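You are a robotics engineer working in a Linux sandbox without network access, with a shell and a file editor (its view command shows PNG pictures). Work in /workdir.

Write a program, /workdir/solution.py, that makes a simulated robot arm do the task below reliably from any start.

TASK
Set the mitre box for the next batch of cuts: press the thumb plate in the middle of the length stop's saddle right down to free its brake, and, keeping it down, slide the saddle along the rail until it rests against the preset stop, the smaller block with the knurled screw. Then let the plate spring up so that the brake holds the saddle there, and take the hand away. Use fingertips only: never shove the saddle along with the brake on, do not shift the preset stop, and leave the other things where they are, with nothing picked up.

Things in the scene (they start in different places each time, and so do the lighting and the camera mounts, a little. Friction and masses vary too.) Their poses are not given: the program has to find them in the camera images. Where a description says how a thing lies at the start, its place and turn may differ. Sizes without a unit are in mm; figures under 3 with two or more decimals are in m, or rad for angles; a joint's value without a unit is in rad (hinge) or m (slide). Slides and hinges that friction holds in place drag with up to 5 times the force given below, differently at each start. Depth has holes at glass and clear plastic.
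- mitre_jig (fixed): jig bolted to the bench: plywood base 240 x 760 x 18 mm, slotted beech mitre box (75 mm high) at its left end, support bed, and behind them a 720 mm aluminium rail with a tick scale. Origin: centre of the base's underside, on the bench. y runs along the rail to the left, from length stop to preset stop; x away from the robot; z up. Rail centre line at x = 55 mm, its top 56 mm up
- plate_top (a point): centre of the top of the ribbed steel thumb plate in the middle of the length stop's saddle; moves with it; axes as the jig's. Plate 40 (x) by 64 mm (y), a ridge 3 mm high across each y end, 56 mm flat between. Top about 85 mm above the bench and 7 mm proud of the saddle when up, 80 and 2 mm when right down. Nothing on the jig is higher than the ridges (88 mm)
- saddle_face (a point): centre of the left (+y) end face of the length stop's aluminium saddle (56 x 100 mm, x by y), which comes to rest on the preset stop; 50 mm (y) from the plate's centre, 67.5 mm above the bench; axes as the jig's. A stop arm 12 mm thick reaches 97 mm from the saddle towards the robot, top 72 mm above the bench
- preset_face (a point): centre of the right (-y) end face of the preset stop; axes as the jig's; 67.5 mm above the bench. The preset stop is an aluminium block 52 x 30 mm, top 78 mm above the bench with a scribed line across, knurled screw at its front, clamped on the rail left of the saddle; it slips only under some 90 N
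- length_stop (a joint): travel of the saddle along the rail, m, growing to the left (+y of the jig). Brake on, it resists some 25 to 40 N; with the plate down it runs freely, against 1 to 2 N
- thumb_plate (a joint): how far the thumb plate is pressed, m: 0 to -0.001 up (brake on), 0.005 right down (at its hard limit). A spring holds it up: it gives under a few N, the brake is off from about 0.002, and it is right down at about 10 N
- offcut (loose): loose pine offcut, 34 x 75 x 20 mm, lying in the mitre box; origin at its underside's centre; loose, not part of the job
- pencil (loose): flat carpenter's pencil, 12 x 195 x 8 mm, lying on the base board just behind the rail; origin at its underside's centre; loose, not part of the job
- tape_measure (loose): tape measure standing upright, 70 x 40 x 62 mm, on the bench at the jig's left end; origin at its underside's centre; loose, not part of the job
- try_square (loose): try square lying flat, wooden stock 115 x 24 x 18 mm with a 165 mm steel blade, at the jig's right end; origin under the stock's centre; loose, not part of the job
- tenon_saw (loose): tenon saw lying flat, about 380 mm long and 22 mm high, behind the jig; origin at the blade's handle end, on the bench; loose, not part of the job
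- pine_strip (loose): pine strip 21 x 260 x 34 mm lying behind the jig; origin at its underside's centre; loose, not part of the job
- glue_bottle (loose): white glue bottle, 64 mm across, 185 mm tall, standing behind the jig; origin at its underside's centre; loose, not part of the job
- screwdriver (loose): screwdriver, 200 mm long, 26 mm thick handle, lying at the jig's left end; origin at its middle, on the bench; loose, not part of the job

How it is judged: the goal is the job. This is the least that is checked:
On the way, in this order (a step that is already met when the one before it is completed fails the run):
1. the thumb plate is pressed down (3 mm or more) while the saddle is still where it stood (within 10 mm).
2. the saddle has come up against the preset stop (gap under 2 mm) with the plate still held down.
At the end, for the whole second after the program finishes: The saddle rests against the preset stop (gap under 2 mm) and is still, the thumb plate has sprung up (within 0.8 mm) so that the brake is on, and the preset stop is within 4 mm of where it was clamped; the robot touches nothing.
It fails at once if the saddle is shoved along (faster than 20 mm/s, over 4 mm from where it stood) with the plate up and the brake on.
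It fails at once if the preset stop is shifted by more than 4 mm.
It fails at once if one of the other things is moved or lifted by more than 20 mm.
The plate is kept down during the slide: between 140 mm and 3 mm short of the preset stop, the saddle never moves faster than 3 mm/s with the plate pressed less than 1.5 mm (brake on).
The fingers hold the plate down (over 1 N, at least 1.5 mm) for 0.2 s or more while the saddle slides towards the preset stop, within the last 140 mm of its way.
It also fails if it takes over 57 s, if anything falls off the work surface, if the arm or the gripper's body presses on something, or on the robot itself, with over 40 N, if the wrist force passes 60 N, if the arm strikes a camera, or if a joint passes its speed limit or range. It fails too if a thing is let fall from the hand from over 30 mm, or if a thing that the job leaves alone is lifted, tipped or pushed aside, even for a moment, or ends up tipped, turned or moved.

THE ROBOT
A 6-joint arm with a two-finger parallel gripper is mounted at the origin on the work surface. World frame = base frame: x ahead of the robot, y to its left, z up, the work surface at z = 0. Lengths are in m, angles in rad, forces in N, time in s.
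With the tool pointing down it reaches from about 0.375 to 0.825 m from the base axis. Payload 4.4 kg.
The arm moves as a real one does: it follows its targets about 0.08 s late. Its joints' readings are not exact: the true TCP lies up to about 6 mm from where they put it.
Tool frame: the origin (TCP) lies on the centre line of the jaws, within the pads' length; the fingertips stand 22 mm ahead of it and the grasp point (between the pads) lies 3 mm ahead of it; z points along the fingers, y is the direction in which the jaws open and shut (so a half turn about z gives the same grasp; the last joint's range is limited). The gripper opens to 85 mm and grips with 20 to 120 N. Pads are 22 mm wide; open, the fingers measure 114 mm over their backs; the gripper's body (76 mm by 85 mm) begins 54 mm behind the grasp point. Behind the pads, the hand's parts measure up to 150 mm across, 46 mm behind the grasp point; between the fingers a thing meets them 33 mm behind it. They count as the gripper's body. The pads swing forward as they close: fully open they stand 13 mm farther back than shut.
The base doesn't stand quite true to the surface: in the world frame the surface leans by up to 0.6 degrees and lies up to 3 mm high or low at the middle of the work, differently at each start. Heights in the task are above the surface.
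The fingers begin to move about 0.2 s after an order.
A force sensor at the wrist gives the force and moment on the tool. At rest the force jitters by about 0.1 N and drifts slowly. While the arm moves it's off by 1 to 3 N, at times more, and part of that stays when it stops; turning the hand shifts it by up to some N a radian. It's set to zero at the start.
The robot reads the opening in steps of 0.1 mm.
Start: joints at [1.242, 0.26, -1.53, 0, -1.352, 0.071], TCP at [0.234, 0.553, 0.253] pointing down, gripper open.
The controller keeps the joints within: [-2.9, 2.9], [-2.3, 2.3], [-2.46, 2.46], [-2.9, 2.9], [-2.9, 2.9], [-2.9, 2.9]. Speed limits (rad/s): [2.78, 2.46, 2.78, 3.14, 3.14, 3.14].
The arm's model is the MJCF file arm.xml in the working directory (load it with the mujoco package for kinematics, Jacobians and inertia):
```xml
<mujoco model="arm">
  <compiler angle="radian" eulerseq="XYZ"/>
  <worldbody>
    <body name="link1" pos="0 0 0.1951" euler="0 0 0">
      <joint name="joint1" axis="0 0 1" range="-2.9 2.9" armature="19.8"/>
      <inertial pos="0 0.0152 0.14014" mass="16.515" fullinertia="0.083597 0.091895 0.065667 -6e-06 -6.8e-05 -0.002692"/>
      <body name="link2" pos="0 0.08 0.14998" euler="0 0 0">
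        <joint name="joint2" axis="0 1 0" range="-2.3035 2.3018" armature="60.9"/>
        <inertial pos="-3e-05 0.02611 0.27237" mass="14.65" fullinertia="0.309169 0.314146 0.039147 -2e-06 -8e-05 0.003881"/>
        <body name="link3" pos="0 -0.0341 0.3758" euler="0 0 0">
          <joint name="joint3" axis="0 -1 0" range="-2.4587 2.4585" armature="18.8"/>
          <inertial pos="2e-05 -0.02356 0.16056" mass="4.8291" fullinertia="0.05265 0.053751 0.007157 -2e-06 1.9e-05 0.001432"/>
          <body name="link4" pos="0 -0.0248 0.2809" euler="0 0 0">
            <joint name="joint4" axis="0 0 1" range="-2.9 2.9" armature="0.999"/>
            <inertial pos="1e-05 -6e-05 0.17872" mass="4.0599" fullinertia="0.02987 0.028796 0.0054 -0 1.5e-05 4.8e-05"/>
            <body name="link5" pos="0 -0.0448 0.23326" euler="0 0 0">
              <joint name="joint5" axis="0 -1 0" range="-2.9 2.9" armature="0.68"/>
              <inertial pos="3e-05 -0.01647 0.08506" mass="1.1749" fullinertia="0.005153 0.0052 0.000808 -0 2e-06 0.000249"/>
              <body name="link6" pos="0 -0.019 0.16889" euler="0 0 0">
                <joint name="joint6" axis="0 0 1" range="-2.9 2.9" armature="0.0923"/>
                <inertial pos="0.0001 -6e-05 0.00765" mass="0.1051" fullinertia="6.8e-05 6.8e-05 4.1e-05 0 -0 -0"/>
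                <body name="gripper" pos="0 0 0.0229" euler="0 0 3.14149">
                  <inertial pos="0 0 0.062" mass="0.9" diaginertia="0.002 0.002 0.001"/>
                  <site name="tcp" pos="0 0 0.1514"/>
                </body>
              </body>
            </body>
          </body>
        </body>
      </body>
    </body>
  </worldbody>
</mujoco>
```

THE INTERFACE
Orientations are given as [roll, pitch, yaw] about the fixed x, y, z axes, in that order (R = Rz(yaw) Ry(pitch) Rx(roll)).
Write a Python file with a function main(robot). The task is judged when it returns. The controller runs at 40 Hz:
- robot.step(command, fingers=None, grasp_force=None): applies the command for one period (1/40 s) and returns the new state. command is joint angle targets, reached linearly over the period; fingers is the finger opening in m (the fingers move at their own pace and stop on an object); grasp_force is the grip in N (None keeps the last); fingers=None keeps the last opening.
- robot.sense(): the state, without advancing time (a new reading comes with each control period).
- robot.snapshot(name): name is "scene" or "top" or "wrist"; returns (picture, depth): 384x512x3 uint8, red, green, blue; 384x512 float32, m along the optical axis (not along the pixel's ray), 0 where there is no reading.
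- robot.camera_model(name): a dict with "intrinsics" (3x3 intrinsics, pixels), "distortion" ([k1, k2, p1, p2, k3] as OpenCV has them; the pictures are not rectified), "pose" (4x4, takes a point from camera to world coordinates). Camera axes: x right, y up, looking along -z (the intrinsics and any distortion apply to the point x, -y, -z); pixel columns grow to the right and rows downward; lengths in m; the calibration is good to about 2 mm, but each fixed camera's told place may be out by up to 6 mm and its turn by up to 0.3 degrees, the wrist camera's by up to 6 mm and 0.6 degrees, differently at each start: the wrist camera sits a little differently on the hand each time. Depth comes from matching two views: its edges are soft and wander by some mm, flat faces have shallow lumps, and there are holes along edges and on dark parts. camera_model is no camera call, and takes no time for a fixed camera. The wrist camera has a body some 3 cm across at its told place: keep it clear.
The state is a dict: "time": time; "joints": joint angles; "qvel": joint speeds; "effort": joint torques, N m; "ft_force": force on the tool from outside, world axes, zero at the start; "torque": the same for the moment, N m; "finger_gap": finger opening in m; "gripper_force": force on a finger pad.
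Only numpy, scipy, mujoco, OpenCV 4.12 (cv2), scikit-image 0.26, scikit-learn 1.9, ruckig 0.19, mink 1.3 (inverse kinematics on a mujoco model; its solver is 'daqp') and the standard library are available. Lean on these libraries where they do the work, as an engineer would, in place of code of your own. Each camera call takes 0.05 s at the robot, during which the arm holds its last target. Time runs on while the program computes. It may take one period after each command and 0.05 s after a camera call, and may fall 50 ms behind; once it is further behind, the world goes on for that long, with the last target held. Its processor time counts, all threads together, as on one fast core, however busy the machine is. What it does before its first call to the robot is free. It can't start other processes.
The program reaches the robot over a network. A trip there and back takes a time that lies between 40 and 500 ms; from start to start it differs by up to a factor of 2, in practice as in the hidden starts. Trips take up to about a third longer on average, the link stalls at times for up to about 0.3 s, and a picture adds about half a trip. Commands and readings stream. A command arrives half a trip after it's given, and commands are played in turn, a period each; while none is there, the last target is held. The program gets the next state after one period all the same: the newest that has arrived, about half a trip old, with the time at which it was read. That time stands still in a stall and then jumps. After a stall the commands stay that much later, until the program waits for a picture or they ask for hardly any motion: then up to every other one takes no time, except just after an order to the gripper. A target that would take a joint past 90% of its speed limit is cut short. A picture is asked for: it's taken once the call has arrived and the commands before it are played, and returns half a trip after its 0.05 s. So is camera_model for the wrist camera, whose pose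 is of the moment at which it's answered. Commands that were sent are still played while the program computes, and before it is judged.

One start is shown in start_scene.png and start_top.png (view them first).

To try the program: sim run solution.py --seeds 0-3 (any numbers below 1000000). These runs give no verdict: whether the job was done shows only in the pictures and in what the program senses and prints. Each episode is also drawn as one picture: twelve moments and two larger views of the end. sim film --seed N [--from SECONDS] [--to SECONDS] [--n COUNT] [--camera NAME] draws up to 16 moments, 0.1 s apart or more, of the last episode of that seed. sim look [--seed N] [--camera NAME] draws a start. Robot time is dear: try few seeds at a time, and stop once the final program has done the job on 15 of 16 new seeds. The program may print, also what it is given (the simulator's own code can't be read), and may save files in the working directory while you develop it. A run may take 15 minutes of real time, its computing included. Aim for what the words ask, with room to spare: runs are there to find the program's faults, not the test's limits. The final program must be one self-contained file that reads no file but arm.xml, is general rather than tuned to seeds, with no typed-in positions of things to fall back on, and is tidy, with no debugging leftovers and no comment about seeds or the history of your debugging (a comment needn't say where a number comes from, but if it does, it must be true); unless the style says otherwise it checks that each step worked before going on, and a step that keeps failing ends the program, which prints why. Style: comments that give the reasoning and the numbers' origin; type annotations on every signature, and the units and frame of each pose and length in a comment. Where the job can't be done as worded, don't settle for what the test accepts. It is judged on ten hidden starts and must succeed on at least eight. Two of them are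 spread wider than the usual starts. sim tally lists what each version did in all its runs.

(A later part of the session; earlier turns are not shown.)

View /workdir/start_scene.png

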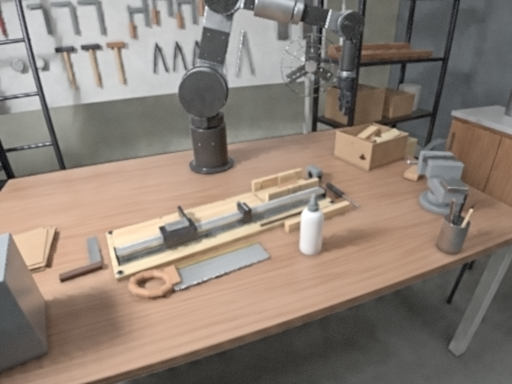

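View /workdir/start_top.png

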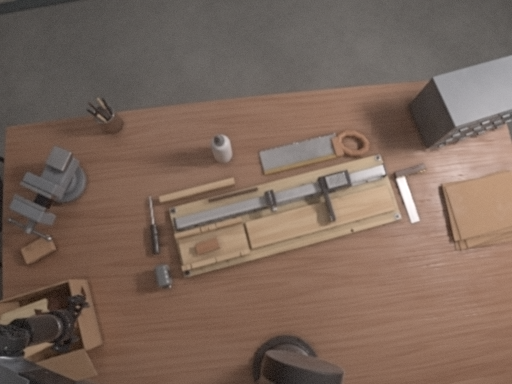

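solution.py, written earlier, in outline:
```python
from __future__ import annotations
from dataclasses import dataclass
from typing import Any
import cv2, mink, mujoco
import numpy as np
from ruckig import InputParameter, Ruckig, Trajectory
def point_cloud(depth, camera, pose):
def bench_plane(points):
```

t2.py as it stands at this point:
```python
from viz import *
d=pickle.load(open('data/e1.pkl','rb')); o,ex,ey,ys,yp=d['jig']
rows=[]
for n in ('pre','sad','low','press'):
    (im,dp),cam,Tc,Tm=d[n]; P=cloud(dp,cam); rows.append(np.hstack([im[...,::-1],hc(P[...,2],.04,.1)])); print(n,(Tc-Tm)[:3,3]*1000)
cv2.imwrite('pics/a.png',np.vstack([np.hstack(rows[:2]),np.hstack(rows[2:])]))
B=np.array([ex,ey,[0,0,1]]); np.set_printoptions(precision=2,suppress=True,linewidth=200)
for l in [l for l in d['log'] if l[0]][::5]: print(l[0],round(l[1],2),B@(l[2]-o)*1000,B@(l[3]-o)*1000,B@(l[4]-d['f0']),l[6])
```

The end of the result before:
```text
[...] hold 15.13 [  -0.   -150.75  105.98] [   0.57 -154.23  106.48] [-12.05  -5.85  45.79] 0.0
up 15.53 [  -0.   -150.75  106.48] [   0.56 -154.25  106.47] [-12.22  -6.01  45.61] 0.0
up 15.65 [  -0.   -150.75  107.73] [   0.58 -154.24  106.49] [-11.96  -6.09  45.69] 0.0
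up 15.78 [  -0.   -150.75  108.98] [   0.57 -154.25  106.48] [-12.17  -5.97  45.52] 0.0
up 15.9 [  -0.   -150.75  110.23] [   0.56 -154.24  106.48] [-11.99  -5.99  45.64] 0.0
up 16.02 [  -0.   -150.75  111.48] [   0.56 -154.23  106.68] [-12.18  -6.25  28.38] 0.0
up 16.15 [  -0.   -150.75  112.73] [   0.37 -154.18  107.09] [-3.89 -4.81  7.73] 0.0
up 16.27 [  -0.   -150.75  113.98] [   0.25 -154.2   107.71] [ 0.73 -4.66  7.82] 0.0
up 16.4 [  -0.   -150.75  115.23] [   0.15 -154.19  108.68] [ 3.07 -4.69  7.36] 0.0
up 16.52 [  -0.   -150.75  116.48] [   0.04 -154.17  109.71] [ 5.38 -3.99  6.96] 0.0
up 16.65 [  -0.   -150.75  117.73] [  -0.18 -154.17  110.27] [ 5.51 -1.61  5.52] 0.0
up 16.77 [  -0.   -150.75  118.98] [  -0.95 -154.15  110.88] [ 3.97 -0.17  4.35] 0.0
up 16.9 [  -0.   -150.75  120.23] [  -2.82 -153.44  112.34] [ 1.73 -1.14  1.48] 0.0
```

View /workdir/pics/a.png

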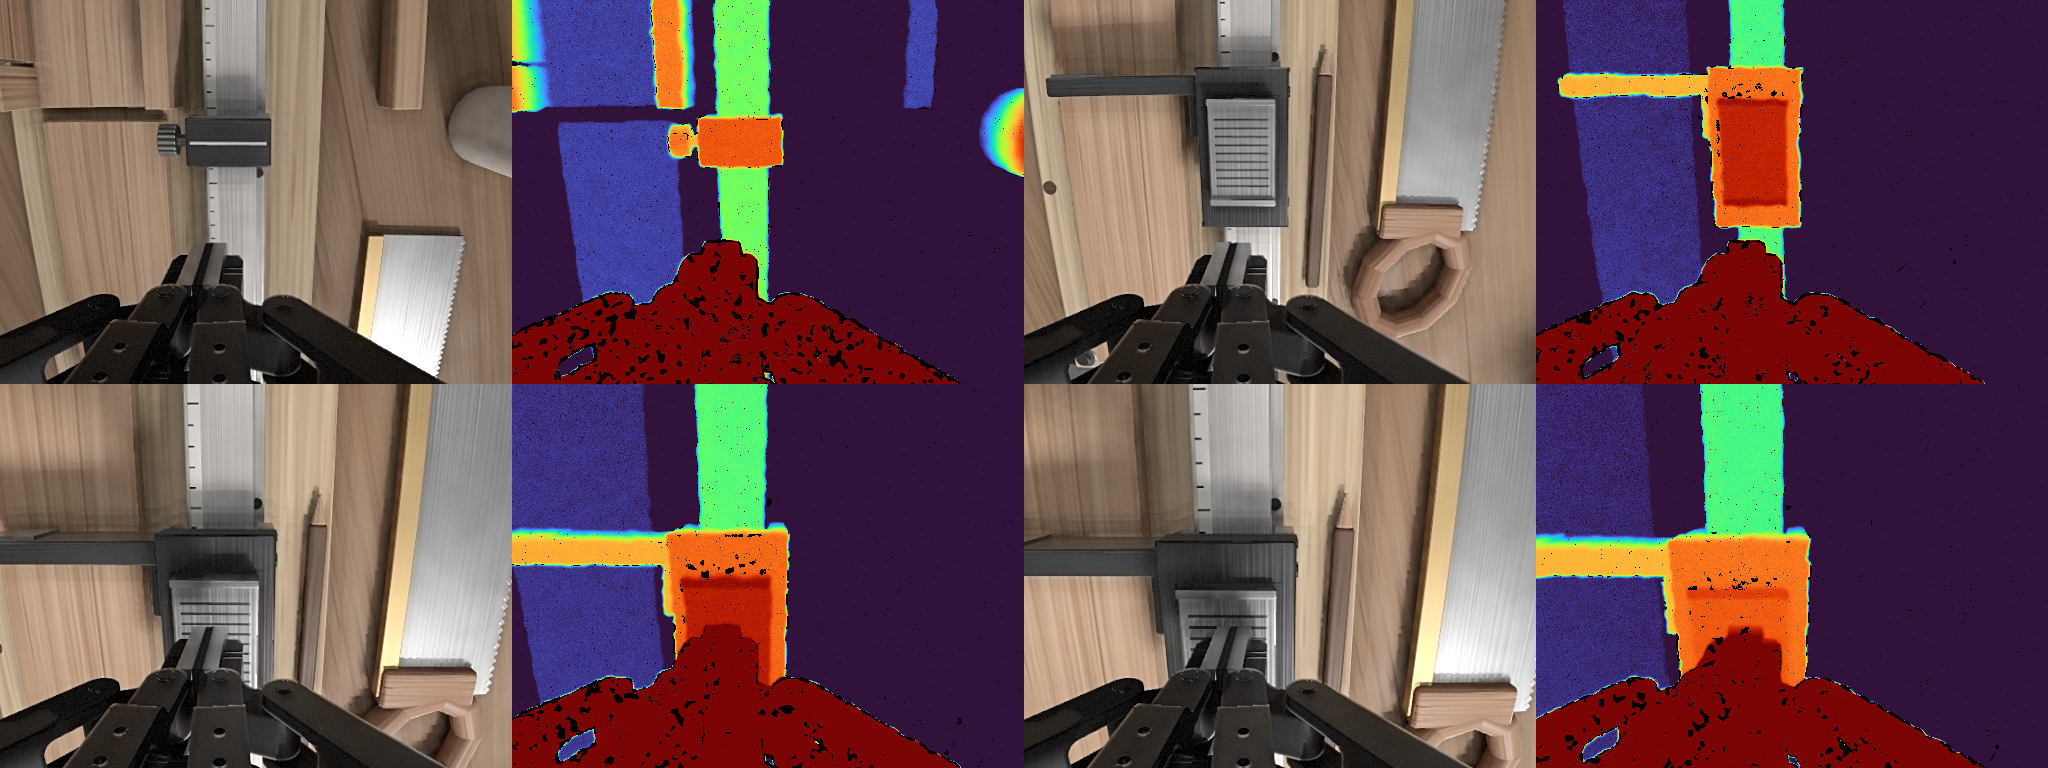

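```bash
cd /workdir; cat > exp2.py <<'E'
import numpy as np, pickle
DT=1/40
def main(robot):
    q0=robot.sense()['joints'].copy(); u=[0.]
    def ramp(v,t):
        for _ in range(int(t/DT)): u.append(u[-1]+v*DT)
    ramp(0,.5); ramp(.01,2); ramp(0,1.5); ramp(.01,1); ramp(-.01,3); ramp(0,1)
    for _ in range(3): u.append(u[-1]+.003); ramp(0,.8)
    ramp(-.002,5); ramp(.04,.8); ramp(-.04,.8); ramp(0,.5)
    n=len(u); ramp(.002,2.5); ramp(-.002,2.5); u=np.array(u); k=np.arange(len(u)-n)
    u[n:]+=.003*np.sin(2*np.pi*k/6)
    log=[]
    for x in u:
        log.append((q0+x*np.array([1,-1,1,1,1,1]),robot.step(q0+x*np.array([1,-1,1,1,1,1]))))
    pickle.dump(log,open('data/e2.pkl','wb'))
E
sim run exp2.py --seeds 1
cat > plot.py <<'E'
import numpy as np, cv2
COL=[(200,0,0),(0,0,220),(0,150,0),(0,140,255),(150,0,150),(0,0,0)]
def panel(series,title='',w=900,h=250,ylim=None):
    I=np.full((h,w,3),255,np.uint8)
    xs=np.concatenate([s[0] for s in series]); ys=np.concatenate([s[1] for s in series])
    x0,x1=xs.min(),xs.max(); y0,y1=ylim or (ys.min(),ys.max()); y1+=1e-9
    X=lambda x:45+(x-x0)/(x1-x0)*(w-50); Y=lambda y:h-18-(y-y0)/(y1-y0)*(h-26)
    def ticks(a,b,n):
        s=10**np.floor(np.log10((b-a)/n)); s*=min([m for m in (1,2,5,10) if (b-a)/(s*m)<=n]); return np.arange(np.ceil(a/s)*s,b,s)
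    for t in ticks(x0,x1,20): cv2.line(I,(int(X(t)),0),(int(X(t)),h),(225,)*3); cv2.putText(I,f'{t:.3g}',(int(X(t))-6,h-4),0,.35,(0,0,0))
    for t in ticks(y0,y1,9): cv2.line(I,(45,int(Y(t))),(w,int(Y(t))),(225,)*3); cv2.putText(I,f'{round(t,6):.4g}',(2,int(Y(t))+3),0,.35,(0,0,0))
    for s,c in zip(series,COL): cv2.polylines(I,[np.c_[X(s[0]),Y(s[1])].astype(np.int32)],False,c,1,cv2.LINE_AA)
    cv2.putText(I,title,(50,14),0,.5,(0,0,0)); return I
E
cat > t3.py <<'E'
from plot import *; import pickle
L=pickle.load(open('data/e2.pkl','rb')); u=np.array([l[0] for l in L]); t=np.array([l[1]['time'] for l in L]); q=np.array([l[1]['joints'] for l in L]); e=np.array([l[1]['effort'] for l in L]); tc=np.arange(len(u))/40
print(t[:8],t[-1],tc[-1])
cv2.imwrite('pics/a.png',np.vstack([np.hstack([panel([(tc,(u-u[0])[:,j]*1e3),(t,(q-u[0])[:,j]*1e3)],f'q{j+1}'),panel([(t,e[:,j])],'effort')]) for j in range(6)]))
E
python t3.py
```

View /workdir/pics/a.png

```text
seed 1: ran (24.93 s)
  peaks (forces smoothed over 0.04 s; joint_speed as a share of its limit): {'wrist_N': 0.77, 'joint_speed': 0.03}
seed 1 drawn, picture: /workdir/pics/film_6_1.png
1 run
[0.    0.025 0.05  0.075 0.1   0.125 0.15  0.175] 23.575 23.575
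```

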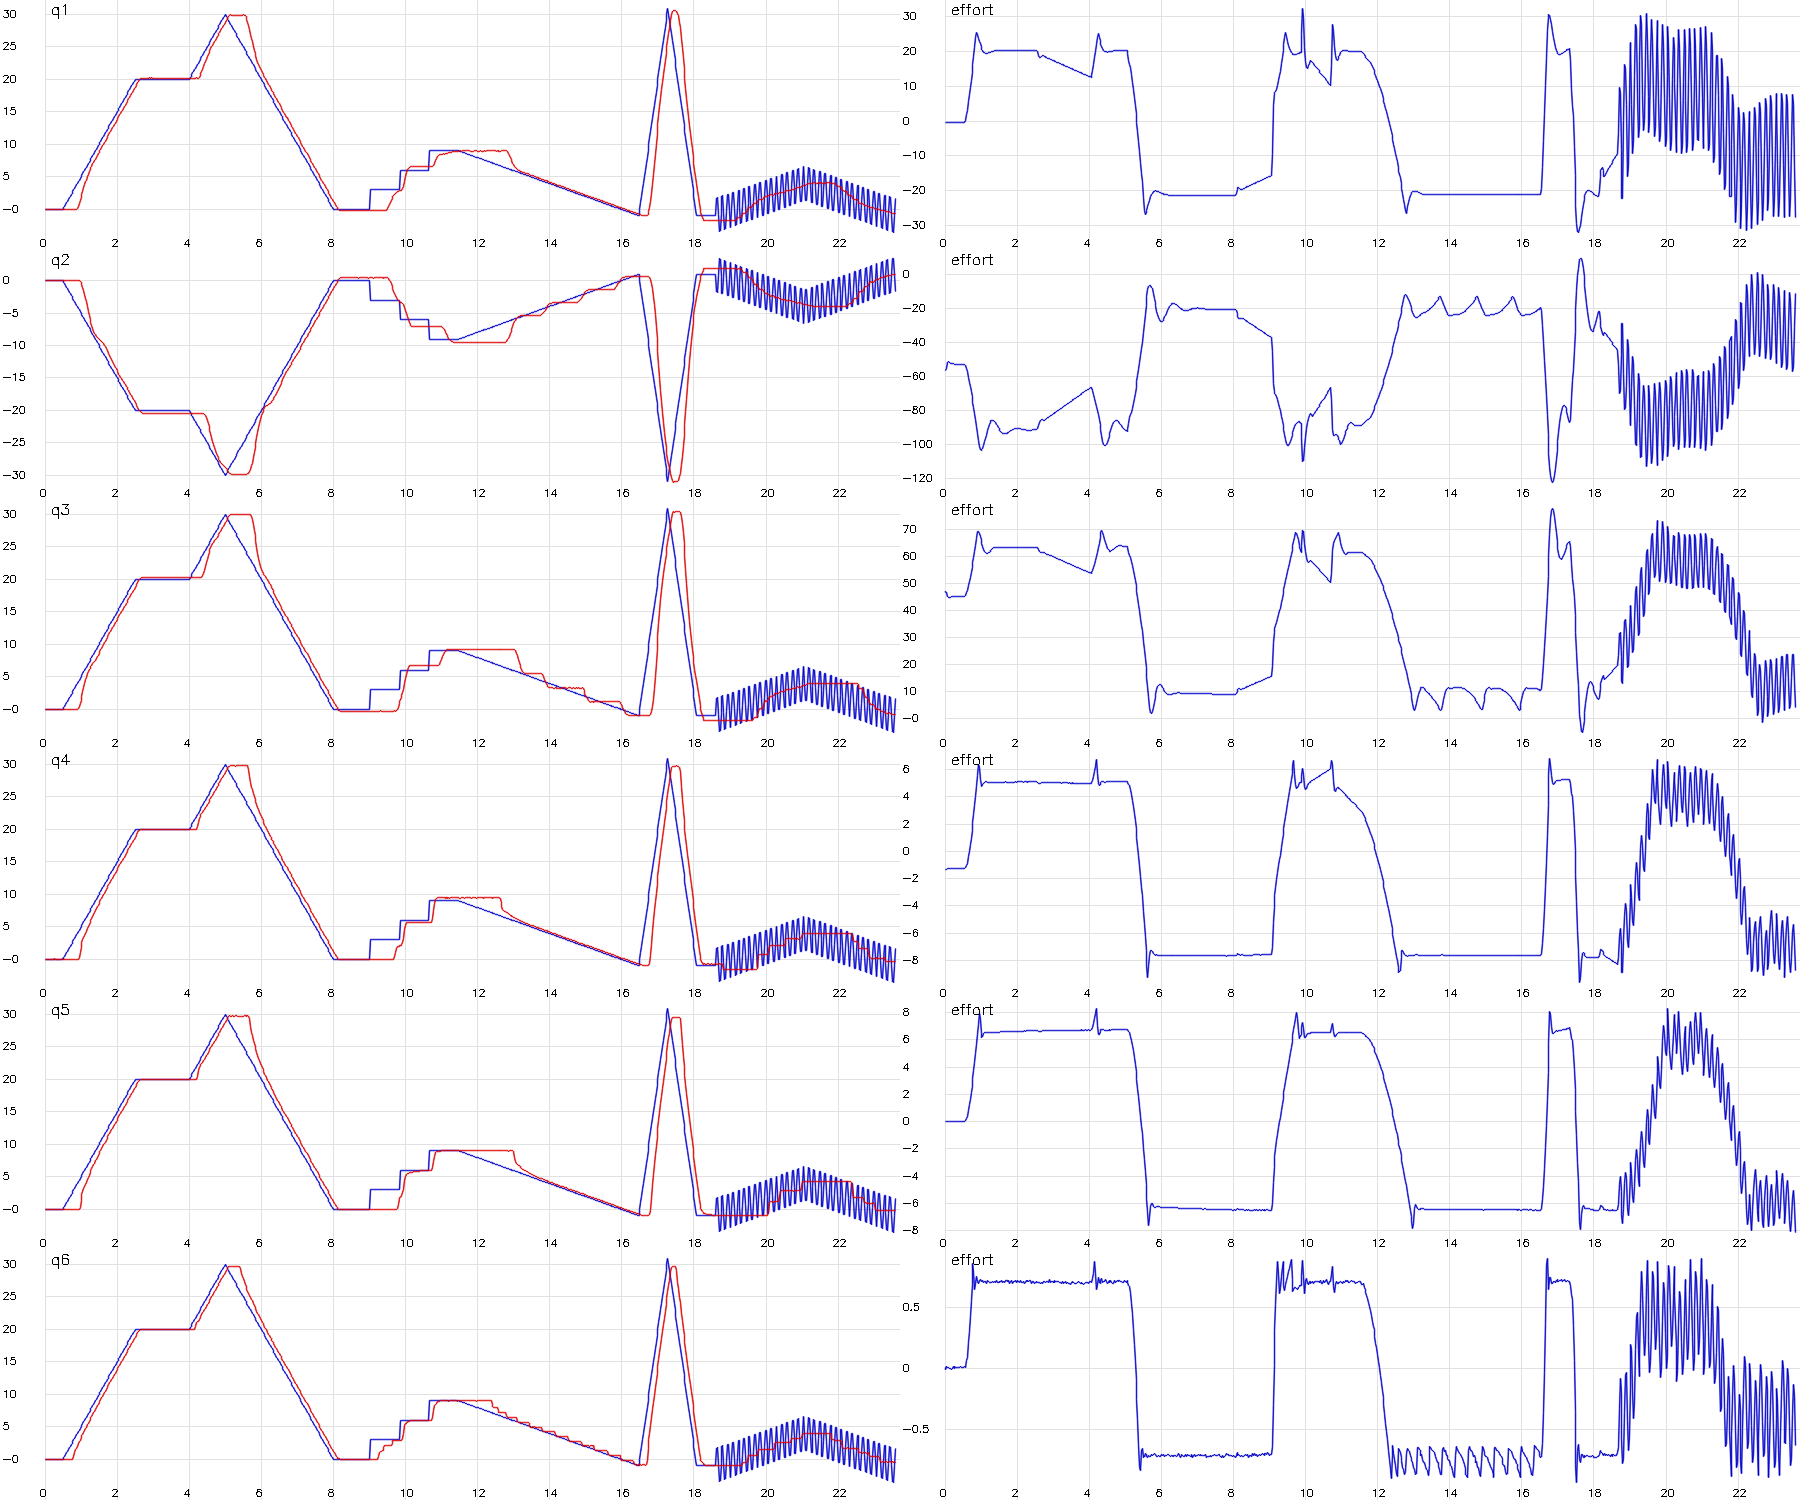

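```bash
cd /workdir; cat > t4.py <<'E'
import numpy as np,pickle
from scipy.signal import lfilter
L=pickle.load(open('data/e2.pkl','rb')); u=np.array([l[0] for l in L]); t=np.array([l[1]['time'] for l in L]); q=np.array([l[1]['joints'] for l in L]); e=np.array([l[1]['effort'] for l in L]); tc=np.arange(len(u))/40
tt=np.arange(0,18,.005)
for j in range(6):
    best=None
    for d in np.arange(0,.2,.005):
      for tau in (.001,.02,.04,.06):
        a=np.exp(-.005/tau); uf=lfilter([1-a],[1,-a],np.interp(tt-d,tc,u[:,j]-u[0,j]))
        er=uf-np.interp(tt,t,q[:,j]-u[0,j]); 
        A=np.c_[er,np.cumsum(er)*.005,np.gradient(er,.005),np.ones(len(tt)),tt,uf]; y=np.interp(tt,t,e[:,j]); c=np.linalg.lstsq(A,y,rcond=None)[0]; r=np.std(A@c-y)
        if best is None or r<best[0]: best=(r,d,tau,c[:3].round())
    print(j+1,best)
E
python t4.py
cat > solution.py <<'E'
"""Set the mitre box's length stop: press its thumb plate, slide it to the preset stop, let go.

The top camera finds the jig, the wrist camera measures the two blocks on the rail, and the shut
fingertips press and slide under force control.

Units: m, rad, N, s. Frames: "world" is the robot's base frame; "rail" has x across the rail (away
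from the robot), y along it (from saddle to preset stop) and z up. A pose is a 4x4 matrix.
"""
from __future__ import annotations

from collections import deque
from dataclasses import dataclass
from typing import Any

import cv2
import mink
import mujoco
import numpy as np
from numpy.typing import NDArray
from ruckig import InputParameter, Ruckig, Trajectory
from scipy.ndimage import uniform_filter1d
from scipy.spatial.transform import Rotation

Array = NDArray[np.floating]

DT = 1 / 40  # s, control period
UP = np.array([0.0, 0.0, 1.0])  # world

# Sizes from the task's description, m; pairs are (x, y) in the jig's axes.
BASE_SIZE, BASE_TOP = (0.240, 0.760), 0.018
RAIL_X, RAIL_LENGTH, RAIL_TOP = 0.055, 0.720, 0.056
SADDLE_LENGTH = 0.100
PRESET_SIZE = (0.052, 0.030)
BLOCK_TOP = 0.078  # above the bench, for the saddle's body and the preset stop alike
PLATE_SIZE, PLATE_PROUD, PLATE_STROKE = (0.040, 0.064), 0.007, 0.005
TIP_AHEAD = 0.022  # the shut fingertips, ahead of the TCP
# Sizes the description leaves out, read from the top camera's depth, m, in the jig's frame.
RAIL_WIDTH = 0.040
BED_X, BED_WIDTH, BED_TOP = -0.037, 0.090, 0.034

# Heights of the fingertips, m.
TRANSIT_HEIGHT = 0.230  # above the bench: clears the tallest loose thing, the 185 mm bottle
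VIEW_HEIGHT = 0.090  # above the blocks: the whole saddle is then in the wrist picture
VIEW_BACK = 0.040  # along the rail, short of the block looked at, so that the fingers don't hide it
HOVER = 0.015  # above the plate: the wrist camera's place may be 6 mm out, plus depth error
RUN_IN = 0.008  # along the rail during the descent, to set joint 1 going the way it will slide

# Forces, N.
TOUCH_FORCE = 3.0
BOTTOM_FORCE = 14.0  # the plate is right down at about 10 N, and the sensor may be 3 N out
HOLD_FORCE = 19.0
SEAT_FORCE = 6.0
BLOCKED_FORCE = 22.0  # along the rail: over any free drag (10 N), under the brake's least (25 N)
FORCE_LIMIT = 45.0  # in any direction; the wrist must stay under 60 N

# Fingertip speeds, m/s.
DESCENT_SPEED = 0.005
PRESS_SPEED = 0.0015
SLIDE_SPEED, SLIDE_ACCEL = 0.025, 0.020
CREEP_SPEED, CREEP_LENGTH = 0.004, 0.007
LIFT_SPEED = 0.005
OVERRUN = 0.030
GAIN_ACROSS, GAIN_DOWN = 1.2e-4, 0.6e-4
KEEP_TURNING = 0.007

ATTEMPTS = 3


class StepFailed(Exception):
    """A step did not work; the message says why."""


# ------------------------------------------------------------------------------------------ arm

class Arm:
    """The robot, its kinematics and the last joint target sent."""

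    def __init__(self, robot: Any) -> None:
        self.model = mujoco.MjModel.from_xml_path("arm.xml")
        self.data = mujoco.MjData(self.model)
        self.robot = robot
        self.state: dict[str, Any] = robot.sense()
        self.target: Array = np.array(self.state["joints"])
        self.fresh = True  # False while the link stalls and the same state comes again
        self.forces: deque[Array] = deque([self.state["ft_force"]], maxlen=12)  # world

    def tip(self, joints: Array) -> Array:
        """The middle of the shut fingertips (world, m) at these joint angles."""
        self.data.qpos[:] = joints
        mujoco.mj_kinematics(self.model, self.data)
        site = self.data.site("tcp")
        return site.xpos + TIP_AHEAD * site.xmat.reshape(3, 3)[:, 2]

    def tip_jacobian(self, joints: Array) -> Array:
        """The fingertips' velocity (world, m/s) per joint speed, 3x6."""
        point = self.tip(joints)
        mujoco.mj_comPos(self.model, self.data)
        jacobian = np.zeros((3, 6))
        mujoco.mj_jac(self.model, self.data, jacobian, None, point, self.model.body("gripper").id)
        return jacobian

    def solve(self, tip: Array, along: Array, pitch: float = 0.0) -> Array:
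        """Joints that put the fingertips at `tip` (world, m), the tool's x along `along` (world).

        The tool points down, then swings outwards by `pitch` (rad) in the arm's own plane.
        """
        heading = np.arctan2(along[1], along[0])
        bearing = np.arctan2(tip[1], tip[0])
        joints = np.array([bearing, *self.target[1:5], bearing - heading])
        upright = Rotation.from_euler("xz", [np.pi, heading])
        task = mink.FrameTask("tcp", "site", position_cost=1.0, orientation_cost=1.0)
        configuration = mink.Configuration(self.model, np.clip(joints, *self.model.jnt_range.T))
        for _ in range(12):
            turn = configuration.q[0]
            swing = Rotation.from_rotvec(pitch * np.array([np.sin(turn), -np.cos(turn), 0.0]))
            rotation = (swing * upright).as_matrix()
            task.set_target(mink.SE3.from_rotation_and_translation(
                mink.SO3.from_matrix(rotation), tip - TIP_AHEAD * rotation[:, 2]))
            speeds = mink.solve_ik(configuration, [task], 1.0, "daqp", damping=1e-6)
            configuration.integrate_inplace(speeds, 1.0)
        if np.linalg.norm(task.compute_error(configuration)) > 1e-3:
            raise StepFailed(f"the point {np.round(tip, 3)} is out of reach")
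        return configuration.q.copy()

    def step(self, joints: Array, **gripper: float) -> None:
        """Send one period's target and take the newest state."""
        before = self.state["time"]
        self.target = joints
        self.state = self.robot.step(joints, **gripper)
        self.fresh = self.state["time"] > before
        if self.fresh:
            self.forces.append(self.state["ft_force"])

    def move(self, joints: Array) -> None:
        """A jerk-limited move through free space, along a straight line in joint space."""
        span = joints - self.target
        # At most 1 rad/s (1.6 for the light last joint): about half the speed limits or less.
        scale = max(np.max(np.abs(span) / [1.0, 1.0, 1.0, 1.0, 1.0, 1.6]), 1e-6)
        request = InputParameter(1)
        request.target_position = [scale]
        request.max_velocity, request.max_acceleration, request.max_jerk = [1.0], [2.0], [10.0]
        profile = Trajectory(1)
        Ruckig(1).calculate(request, profile)
        start = self.target
        for t in np.arange(DT, profile.duration + DT, DT):
            self.step(start + span * profile.at_time(min(t, profile.duration))[0][0] / scale)

    def settle(self) -> None:
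        """Hold the target until the arm has stood at it for 0.2 s."""
        still = 0
        for _ in range(round(3.0 / DT)):
            self.step(self.target)
            # Friction leaves a joint up to some 7 mrad short of its target.
            there = np.max(np.abs(self.state["joints"] - self.target)) < 0.01
            still = still + self.fresh if there and np.max(np.abs(self.state["qvel"])) < 0.02 else 0
            if still >= 8:
                return
        raise StepFailed("the arm does not come to rest at its target")


# --------------------------------------------------------------------------------------- vision

@dataclass
class Rail:
    """The rail's frame: `origin` (world, m) and `axes`, its x, y, z as rows (world)."""

    origin: Array
    axes: Array

    @classmethod
    def through(cls, origin: Array, direction: Array) -> Rail:
        """The frame at `origin` (world, m) whose y runs along `direction` (world)."""
        along = direction / np.linalg.norm(direction)
        across = np.cross(along, UP)
        across /= np.linalg.norm(across)
        return cls(origin, np.array([across, along, np.cross(across, along)]))

    @property
    def along(self) -> Array:
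        """The unit vector from saddle to preset stop (world)."""
        return self.axes[1]

    def to_rail(self, points: Array) -> Array:
        """World points in the rail's frame, m."""
        return (points - self.origin) @ self.axes.T

    def to_world(self, points: Array) -> Array:
        """Points of the rail's frame in the world, m."""
        return points @ self.axes + self.origin


def point_cloud(depth: Array, camera: dict[str, Array]) -> Array:
    """Every valid depth pixel as a world point, Nx3, m."""
    rows, cols = np.nonzero(depth > 0)
    pixels = np.stack([cols, rows], axis=1).astype(np.float32)
    rays = cv2.undistortPoints(pixels[:, None], camera["intrinsics"], camera["distortion"])[:, 0]
    local = np.c_[rays[:, 0], -rays[:, 1], -np.ones(len(rays))] * depth[rows, cols, None]
    return local @ camera["pose"][:3, :3].T + camera["pose"][:3, 3]


def heights_above_bench(points: Array) -> Array:
    """The same world points with z (m) counted from the plane fitted to the bench."""
    near = points[(np.abs(points[:, 2]) < 0.03) & (np.hypot(points[:, 0], points[:, 1]) < 1.0)][::5]
    design = np.c_[near[:, :2], np.ones(len(near))]
    plane = np.array([0.0, 0.0, np.median(near[:, 2])])
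    for band in (0.012, 0.008, 0.005, 0.005):  # m; narrowing sheds the things lying on the bench
        keep = np.abs(design @ plane - near[:, 2]) < band
        plane = np.linalg.lstsq(design[keep], near[keep, 2], rcond=None)[0]
    return points - np.outer(points[:, :2] @ plane[:2] + plane[2], UP)


def rasterise(xy: Array, values: Array, centre: Array, cell: float, reach: int) -> Array:
    """Mean of `values` on a square grid (rows x, columns y), smoothed over about one cell.

    The grid has `reach` cells of size `cell` (m) on each side of `centre` (m, the frame of `xy`).
    """
    edges = (np.arange(-reach, reach + 2) - 0.5) * cell
    total, count = (
        cv2.GaussianBlur(np.histogram2d(*(xy - centre).T, edges, weights=w)[0], (0, 0), 1.0)
        for w in (values, None))
    return (total / np.maximum(count, 1e-3)).astype(np.float32)


def find_rail(points: Array) -> Rail:
    """The rail, from world points with z above the bench; origin on the bench under its middle.

    A height model of the jig is tried at every place and turn. Only the turns that keep the
    rail's y pointing to the robot's left are tried, as the task describes the jig.
    """
    cell, reach, centre = 0.005, 130, np.array([0.55, 0.0])  # the grid covers the arm's reach
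    low = points[(points[:, 2] > -0.02) & (points[:, 2] < 0.10)]  # neither floor nor tall things
    heights = rasterise(low[:, :2], low[:, 2], centre, cell, reach)

    half_x, half_y = 28, 80  # cells: the base and 20 mm of bare bench around it
    x, y = np.mgrid[-half_x:half_x + 1, -half_y:half_y + 1] * cell
    model = np.zeros(x.shape, np.float32)
    model[(np.abs(x) < BASE_SIZE[0] / 2) & (np.abs(y) < BASE_SIZE[1] / 2)] = BASE_TOP
    model[(np.abs(x - BED_X) < BED_WIDTH / 2) & (np.abs(y) < RAIL_LENGTH / 2)] = BED_TOP
    model[(np.abs(x - RAIL_X) < RAIL_WIDTH / 2) & (np.abs(y) < RAIL_LENGTH / 2)] = RAIL_TOP

    def fit(degrees: float) -> tuple[float, float, Array]:
        """At one turn: the least misfit, the turn, and the jig's origin (world xy, m)."""
        turn = cv2.getRotationMatrix2D((reach, reach), -degrees, 1.0)
        turned = cv2.warpAffine(heights, turn, heights.shape)
        misfit, _, (col, row), _ = cv2.minMaxLoc(cv2.matchTemplate(turned, model, cv2.TM_SQDIFF))
        index = cv2.invertAffineTransform(turn) @ [col + half_y, row + half_x, 1.0]
        return misfit / np.sum(model ** 2), degrees, centre + (index[::-1] - reach) * cell

    rough = min(map(fit, np.arange(-60.0, 61.0, 3.0)))[1]
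    misfit, degrees, origin = min(map(fit, rough + np.arange(-2.0, 2.1, 0.5)))
    # The jig scores about 0.15, since the model leaves out its smaller parts; bare bench scores 1.
    if misfit > 0.4:
        raise StepFailed(f"the top camera does not show the jig (misfit {misfit:.2f})")
    yaw = np.radians(degrees)
    jig = Rail.through(np.append(origin, 0.0), np.array([-np.sin(yaw), np.cos(yaw), 0.0]))
    return Rail(jig.to_world(np.array([RAIL_X, 0.0, 0.0])), jig.axes)


def survey(robot: Any) -> tuple[Rail, Array, Array]:
    """From the top camera: the rail, and the saddle's and preset stop's top centres (world, m).

    Good to some 15 mm, which is enough to aim the wrist camera.
    """
    points = heights_above_bench(point_cloud(robot.snapshot("top")[1], robot.camera_model("top")))
    rail = find_rail(points)
    local = rail.to_rail(points)
    strip = local[(np.abs(local[:, 0]) < 0.012) & (local[:, 2] > 0.03) & (local[:, 2] < 0.10)]
    strip = strip[np.argsort(strip[:, 1])]
    cell = 0.002
    ys = np.arange(-RAIL_LENGTH / 2, RAIL_LENGTH / 2, cell)
    profile = np.interp(ys, strip[:, 1], uniform_filter1d(strip[:, 2], 5))

    def highest(length: float, start: float) -> float:
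        """The middle (rail y, m) of the highest stretch of this length (m) beyond `start` (m)."""
        means = np.where(ys > start, uniform_filter1d(profile, round(length / cell)), 0.0)
        if means.max() < (RAIL_TOP + BLOCK_TOP) / 2:
            raise StepFailed("the top camera does not show both blocks on the rail")
        return float(ys[np.argmax(means)])

    saddle_y = highest(SADDLE_LENGTH, ys[0])
    preset_y = highest(PRESET_SIZE[1], saddle_y + (SADDLE_LENGTH + PRESET_SIZE[1]) / 2)
    saddle, preset = rail.to_world(np.array([[0.0, y, BLOCK_TOP] for y in (saddle_y, preset_y)]))
    return rail, saddle, preset


def look(arm: Arm, rail: Rail, block: Array) -> Array:
    """Wrist-camera points (rail frame, m) around `block`, a block's top centre (world, m).

    Every block is seen from the same side and height, so the errors of the camera's mount drop
    out of the distances between blocks.
    """
    arm.move(arm.solve(block - VIEW_BACK * rail.along + VIEW_HEIGHT * UP, rail.along))
    arm.settle()
    before = arm.robot.camera_model("wrist")
    depth = arm.robot.snapshot("wrist")[1]
    after = arm.robot.camera_model("wrist")
    # The servos go on nudging stuck joints; the mean pose is that of the picture's moment.
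    after["pose"] = (before["pose"] + after["pose"]) / 2
    points = rail.to_rail(point_cloud(depth, after))
    # The box leaves out the fingers above and the base board below.
    return points[np.all(np.abs(points - rail.to_rail(block)) < [0.07, 0.08, 0.04], axis=1)]


def find_top(points: Array, guess: Array, size: tuple[float, float], step: float) -> Array:
    """The centre (rail frame, m) of a flat top of `size` (m) that stands `step` (m) proud.

    `points` and `guess` are in the rail's frame, m; the guess may be 25 mm out.
    """
    near = points[np.all(np.abs(points[:, :2] - guess[:2]) < 0.025, axis=1), 2]
    if len(near) < 500:
        raise StepFailed("the wrist camera has no depth where the block should be")
    level = np.percentile(near, 85)  # the top is the highest thing there, if not the largest
    cell, rim = 0.0005, 0.005
    half = np.round((np.array(size) / 2 + rim) / cell).astype(int)
    reach = int(half.max()) + round(0.025 / cell)
    raised = points[:, 2] > level - step / 2
    seen = rasterise(points[:, :2], raised.astype(float), guess[:2], cell, reach)
    x, y = np.mgrid[-half[0]:half[0] + 1, -half[1]:half[1] + 1] * cell
    model = ((np.abs(x) < size[0] / 2) & (np.abs(y) < size[1] / 2)).astype(np.float32)
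    # Blurring makes the best match the centred one even if the top looks a little large or small.
    model = cv2.GaussianBlur(model, (0, 0), 0.002 / cell)
    misfit, _, (col, row), _ = cv2.minMaxLoc(cv2.matchTemplate(seen, model, cv2.TM_SQDIFF))
    if misfit / model.size > 0.15:
        raise StepFailed(f"the wrist camera does not show the block (misfit {misfit / model.size:.2f})")
    centre = guess[:2] + (np.array([row, col]) + half - reach) * cell
    inside = np.all(np.abs(points[:, :2] - centre) < np.array(size) / 2 - 0.006, axis=1)
    return np.append(centre, np.median(points[inside, 2]))


def measure_preset(arm: Arm, rail: Rail, guess: Array) -> Array:
    """The centre of the preset stop's top (world, m), from a look at `guess` (world, m)."""
    points = look(arm, rail, guess)
    return rail.to_world(find_top(points, rail.to_rail(guess), PRESET_SIZE, BLOCK_TOP - RAIL_TOP))


def measure_saddle(arm: Arm, rail: Rail, guess: Array) -> Array:
    """The centre of the saddle's top (world, m), from a look at `guess` (world, m).

    The saddle is found by its thumb plate, which must be up.
    """
    points = look(arm, rail, guess)
    plate = find_top(points, rail.to_rail(guess), PLATE_SIZE, PLATE_PROUD)
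    x, y = np.abs(points[:, :2] - plate[:2]).T
    ends = (x < PLATE_SIZE[0] / 2) & (y > PLATE_SIZE[1] / 2 + 0.005) & (y < SADDLE_LENGTH / 2 - 0.004)
    body = np.median(points[ends, 2])
    print("proud", plate[2] - body)
    if not abs(plate[2] - body - PLATE_PROUD) < 0.002:
        raise StepFailed(f"the thumb plate stands {1e3 * (plate[2] - body):.1f} mm proud, not 7")
    return rail.to_world(np.append(plate[:2], body))


# -------------------------------------------------------------------------------------- contact

def one_way_speeds(jacobian: Array, velocity: Array, way: float) -> tuple[Array, float]:
    """Joint speeds, and the tool's pitch rate (rad/s), for a fingertip `velocity` (world, m/s)."""
    rows = np.vstack([jacobian,
                      [0, 0, 0, 1, 0, 0],  # joint 4 rests
                      [-1, 0, 0, 0, 0, 1],  # joint 6 undoes joint 1, so the hand keeps its heading
                      [0, -1, 1, 0, 1, 0]])  # the tool's pitch rate
    carry = np.linalg.solve(rows, np.append(velocity, [0.0, 0.0, 0.0]))
    rock = np.linalg.solve(rows, [0.0, 0.0, 0.0, 0.0, 0.0, -way])
    bearing = [1, 2, 4]
    needed = (KEEP_TURNING * np.array([1.0, 1.0, 0.3]) - np.sign(rock) [bearing] * carry[bearing]) / np.abs(rock[bearing])
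    rate = max(0.0, needed.max())
    return carry + rate * rock, -way * rate


def slide_speed(done: float, left: float) -> float:
    """The speed along the rail (m/s), `done` m from the start and `left` m short of the stop."""
    room = max(0.0, min(done, left - CREEP_LENGTH))
    return min(SLIDE_SPEED, np.sqrt(CREEP_SPEED ** 2 + 2 * SLIDE_ACCEL * room))


class Stroke:
    """One go at the saddle: descend, press, slide, release. Its rail frame starts at the plate."""

    def __init__(self, arm: Arm, rail: Rail, travel: float) -> None:
        self.arm, self.rail, self.travel = arm, rail, travel
        self.start = rail.to_world(np.array([0.0, -RUN_IN, HOVER]))
        self.zero = np.zeros(3)
        upright = arm.solve(self.start, rail.along)
        sweeps = {way: self.rehearse(upright, way) for way in (-1.0, 1.0)}
        print(sweeps)
        self.way = min(sweeps, key=lambda way: abs(sweeps[way]))
        self.pitch = -sweeps[self.way] / 2

    def rehearse(self, joints: Array, way: float) -> float:
        """The change of the tool's pitch (rad) over the whole stroke, from kinematics alone."""
        run_in = RUN_IN / HOVER * DESCENT_SPEED
        legs = [([0.0, run_in, -DESCENT_SPEED], HOVER / DESCENT_SPEED),
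                ([0.0, 0.0, -PRESS_SPEED], PLATE_STROKE / PRESS_SPEED),
                ([0.0, SLIDE_SPEED, 0.0], self.travel / SLIDE_SPEED),
                ([0.0, CREEP_SPEED, 0.0], CREEP_LENGTH / CREEP_SPEED),
                ([0.0, 0.0, LIFT_SPEED], PLATE_STROKE / LIFT_SPEED)]
        sweep, parts = 0.0, 10
        for velocity, duration in legs:
            for _ in range(parts):
                speeds, rate = one_way_speeds(
                    self.arm.tip_jacobian(joints), velocity @ self.rail.axes, way)
                joints = joints + speeds * duration / parts
                sweep += rate * duration / parts
        return sweep

    @property
    def force(self) -> Array:
        """The force on the fingertips (rail frame, N), the mean of the last two readings."""
        return self.rail.axes @ (np.mean(list(self.arm.forces)[-2:], axis=0) - self.zero)

    @property
    def sent(self) -> Array:
        """Where the fingertips were last told to be (rail frame, m)."""
        return self.rail.to_rail(self.arm.tip(self.arm.target))

    @property
    def read(self) -> Array:
        """Where the joints' readings put the fingertips (rail frame, m)."""
        return self.rail.to_rail(self.arm.tip(self.arm.state["joints"]))

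    def advance(self, velocity: Array) -> None:
        """Move the fingertips for one period at `velocity` (rail frame, m/s)."""
        speeds, _ = one_way_speeds(
            self.arm.tip_jacobian(self.arm.target), velocity @ self.rail.axes, self.way)
        self.arm.step(self.arm.target + speeds * DT)

    def guard(self) -> None:
        if np.linalg.norm(self.force) > FORCE_LIMIT:
            raise StepFailed(f"the force on the fingers rose to {np.round(self.force)} N")

    def yielding(self) -> Array:
        """The velocity (rail frame, m/s) that steers to no side force and the holding force."""
        error = self.force - [0.0, 0.0, HOLD_FORCE]
        return error * [GAIN_ACROSS, 0.0, GAIN_DOWN] * self.arm.fresh

    def press(self) -> None:
        """Come down on the plate and press it to its hard limit."""
        self.arm.move(self.arm.solve(self.start, self.rail.along, self.pitch))
        self.arm.settle()
        self.zero = np.mean(list(self.arm.forces)[-6:], axis=0)
        while self.force[2] < TOUCH_FORCE:
            if self.sent[2] < -HOVER:
                raise StepFailed("the fingers met nothing where the plate should be")
            run_in = DESCENT_SPEED if self.sent[1] < 0 else 0.0
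            self.advance(np.array([0.0, run_in, -DESCENT_SPEED]))
        touched = self.read[2]
        while self.force[2] < BOTTOM_FORCE:
            if self.sent[2] < touched - 2 * PLATE_STROKE:
                raise StepFailed("the plate's hard limit was not reached")
            self.advance(np.array([self.yielding()[0], 0.0, -PRESS_SPEED]))
            self.guard()
        depth = touched - self.read[2]
        print("touch", touched, depth, self.read)
        if depth < PLATE_STROKE / 2:
            raise StepFailed(f"what the fingers pressed gave only {1e3 * depth:.1f} mm")
        for _ in range(round(0.4 / DT)):
            self.advance(self.yielding())
            self.guard()

    def slide(self) -> None:
        """Slide the saddle, plate held down, until the preset stop pushes back."""
        sent_start, read_start = self.sent[1], self.read[1]
        drags: list[float] = []
        while True:
            done = self.sent[1] - sent_start
            self.advance(self.yielding() + [0.0, slide_speed(done, self.travel - done), 0.0])
            self.guard()
            left = self.travel - (self.read[1] - read_start)
            push = -self.force[1]
            if left > CREEP_LENGTH or len(drags) < 5:
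                drags.append(push)
            elif push > np.median(drags[-40:]) + SEAT_FORCE:
                print("seated", left, push, np.median(drags[-40:]))
                return
            if push > BLOCKED_FORCE:
                raise StepFailed(f"the saddle is held fast {1e3 * left:.0f} mm short of the stop")
            if left < -OVERRUN:
                raise StepFailed("the preset stop was not felt")

    def release(self) -> None:
        """Rise straight off the plate."""
        clear = self.read[2] + PLATE_STROKE + 0.005
        while self.sent[2] < clear:
            self.advance(np.array([0.0, 0.0, LIFT_SPEED]))
        self.arm.move(self.arm.solve(self.arm.tip(self.arm.target) + 0.03 * UP, self.rail.along))


def main(robot: Any) -> None:
    arm = Arm(robot)
    arm.step(arm.target, fingers=0.0, grasp_force=60.0)
    rail, saddle, preset = survey(robot)
    above = preset - VIEW_BACK * rail.along + (TRANSIT_HEIGHT - BLOCK_TOP) * UP
    arm.move(arm.solve(above, rail.along))
    preset = measure_preset(arm, rail, preset)
    saddle = measure_saddle(arm, rail, saddle)
    old = rail
    rail = Rail.through(saddle + PLATE_PROUD * UP, preset - saddle)
    print(old.axes @ rail.along)
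    reach = (SADDLE_LENGTH + PRESET_SIZE[1]) / 2
    travel = rail.to_rail(preset)[1] - reach
    stroke = Stroke(arm, rail, travel)
    robot.note = (rail.origin, rail.axes)
    try:
        stroke.press()
        stroke.slide()
    except StepFailed as e:
        print(e)
    stroke.release()
    saddle = measure_saddle(arm, rail, preset - reach * rail.along)
    print("travel", travel, "gap", rail.axes @ (preset - saddle) - [0, reach, 0])
E
cat > hook.py <<'E'

import pickle as _pk, copy as _cp
_main=main
class _Rec:
    def __init__(s,r): s.r=r; s.log=[]; s.pics=[]; s.cams=[]; s.note=None
    def step(s,q,**k):
        st=s.r.step(q,**k); s.log.append((np.array(q),st)); return st
    def sense(s): return s.r.sense()
    def snapshot(s,n):
        p=s.r.snapshot(n); s.pics.append((n,p,len(s.cams))); return p
    def camera_model(s,n):
        c=s.r.camera_model(n); s.cams.append((n,_cp.deepcopy(c))); return c
def main(robot):
    r=_Rec(robot); _init=Stroke.__init__; r.marks=[]
    def init(s,arm,rail,*a): r.note=(rail.origin,rail.axes); _init(s,arm,rail,*a)
    Stroke.__init__=init
    for nm in ('press','slide','release'):
        def wrap(f,nm=nm):
            def g(s,*a):
                r.marks.append((nm,len(r.log))); x=f(s,*a); r.marks.append((nm+'_end',len(r.log))); r.zero=s.zero; return x
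            return g
        setattr(Stroke,nm,wrap(getattr(Stroke,nm)))
    try: _main(r)
    finally:
        key=int(r.cams[0][1]['pose'][0][3]*1e5); print('key',key)
        _pk.dump(dict(log=r.log,pics=r.pics,cams=r.cams,note=r.note,marks=r.marks,zero=getattr(r,'zero',0)),open(f'data/r{key}.pkl','wb'))
E
cat > t5.py <<'E'
from solution import *; import pickle,glob,time
class Fake:
    def __init__(s,d): s.d=d
    def snapshot(s,n): return s.d[n][0]
    def camera_model(s,n): return s.d[n][1]
    def sense(s): return s.d['s']
for f in sorted(glob.glob('data/g*.pkl')):
    r=Fake(pickle.load(open(f,'rb'))); t=time.process_time(); rail,s,p=survey(r); print(rail.along,rail.to_rail(s),rail.to_rail(p),time.process_time()-t)
    a=Arm(r); t=time.process_time(); st=Stroke(a,Rail(s,rail.axes),np.linalg.norm(p-s)-.065); print(a.solve(st.start,rail.along,st.pitch).round(3),st.pitch,time.process_time()-t)
d=pickle.load(open('data/e1.pkl','rb')); o,ex,ey,ys,yp=d['jig']; rail=Rail.through(o,ey)
for n,y,sz,stp in (('pre',yp,PRESET_SIZE,.022),('sad',ys,PLATE_SIZE,.007)):
    P=rail.to_rail(point_cloud(d[n][0][1],d[n][1])); g=np.array([0,y,.078]); P=P[np.all(abs(P-g)<[.07,.08,.04],1)]
    for dx in ([0,0,0],[.02,.02,0],[-.02,-.02,0],[-.02,.02,0]): print(find_top(P,g+dx,sz,stp))
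    print((np.linalg.inv(d[n][3])@d[n][1]['pose'])[:3,3])
E
python t5.py
```

```text
1 (np.float64(0.6517394883980697), np.float64(0.07), 0.06, array([ 5797., 23482.,   454.]))
2 (np.float64(2.5522695440299517), np.float64(0.075), 0.04, array([ 7374., 31181.,   562.]))
3 (np.float64(1.0001199459168988), np.float64(0.08), 0.04, array([ 4534., 19516.,   251.]))
4 (np.float64(0.05957657510206241), np.float64(0.07), 0.06, array([1482., 6015.,   32.]))
5 (np.float64(0.07786664496619089), np.float64(0.07), 0.06, array([1368., 5605.,   28.]))
6 (np.float64(0.022963742319184948), np.float64(0.07), 0.06, array([ 391., 1613.,    2.]))
[0.19936793 0.9799247  0.        ] [ 3.79317072e-17 -1.90000000e-01  7.80000000e-02] [3.36888562e-17 1.06000000e-01 7.80000000e-02] 0.530548453
{-1.0: np.float64(0.29343412315696843), 1.0: np.float64(-0.10844173023432996)}
[-0.202  0.16  -1.938  0.    -0.99  -1.572] 0.05422086511716498 0.08148253699999985
[-0.23344536  0.97236992  0.        ] [ 3.77030045e-17 -2.18000000e-01  7.80000000e-02] [-8.96404887e-19  7.40000000e-02  7.80000000e-02] 0.588922124
{-1.0: np.float64(0.09287316747041553), 1.0: np.float64(-0.29065127606261004)}
[-0.114  0.6   -1.365 -0.    -1.223 -1.92 ] -0.046436583735207766 0.07897227200000012
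[-0.04361939  0.99904822  0.        ] [ 3.1887506e-17 -2.4200000e-01  7.8000000e-02] [3.56421641e-17 7.40000000e-02 7.80000000e-02] 0.5787683640000001
{-1.0: np.float64(0.10606442273357065), 1.0: np.float64(-0.3249181682422478)}
[-0.336  0.417 -1.619  0.    -1.158 -1.95 ] -0.05303221136678533 0.07964890600000007
[0.23344536 0.97236992 0.        ] [ 1.04835702e-17 -1.62000000e-01  7.80000000e-02] [5.10327339e-18 1.26000000e-01 7.80000000e-02] 0.572998288
{-1.0: np.float64(0.24919402397238927), 1.0: np.float64(-0.12614665472430775)}
[-0.284  0.073 -2.034 -0.    -0.972 -1.619] 0.06307332736215387 0.07946574300000009
[0.0015     0.1215     0.08848162]
[0.0015     0.1215     0.08848162]
[0.0015     0.1215     0.08848162]
[0.0015     0.1215     0.08848162]
[ 0.06641348  0.02249941 -0.12160868]
[-0.0015     -0.1715      0.09466138]
[-0.0015     -0.165       0.09470279]
[-0.0015     -0.1715      0.09466138]
[-0.0015     -0.165       0.09470279]
[ 0.06640537  0.02250749 -0.12161958]
```

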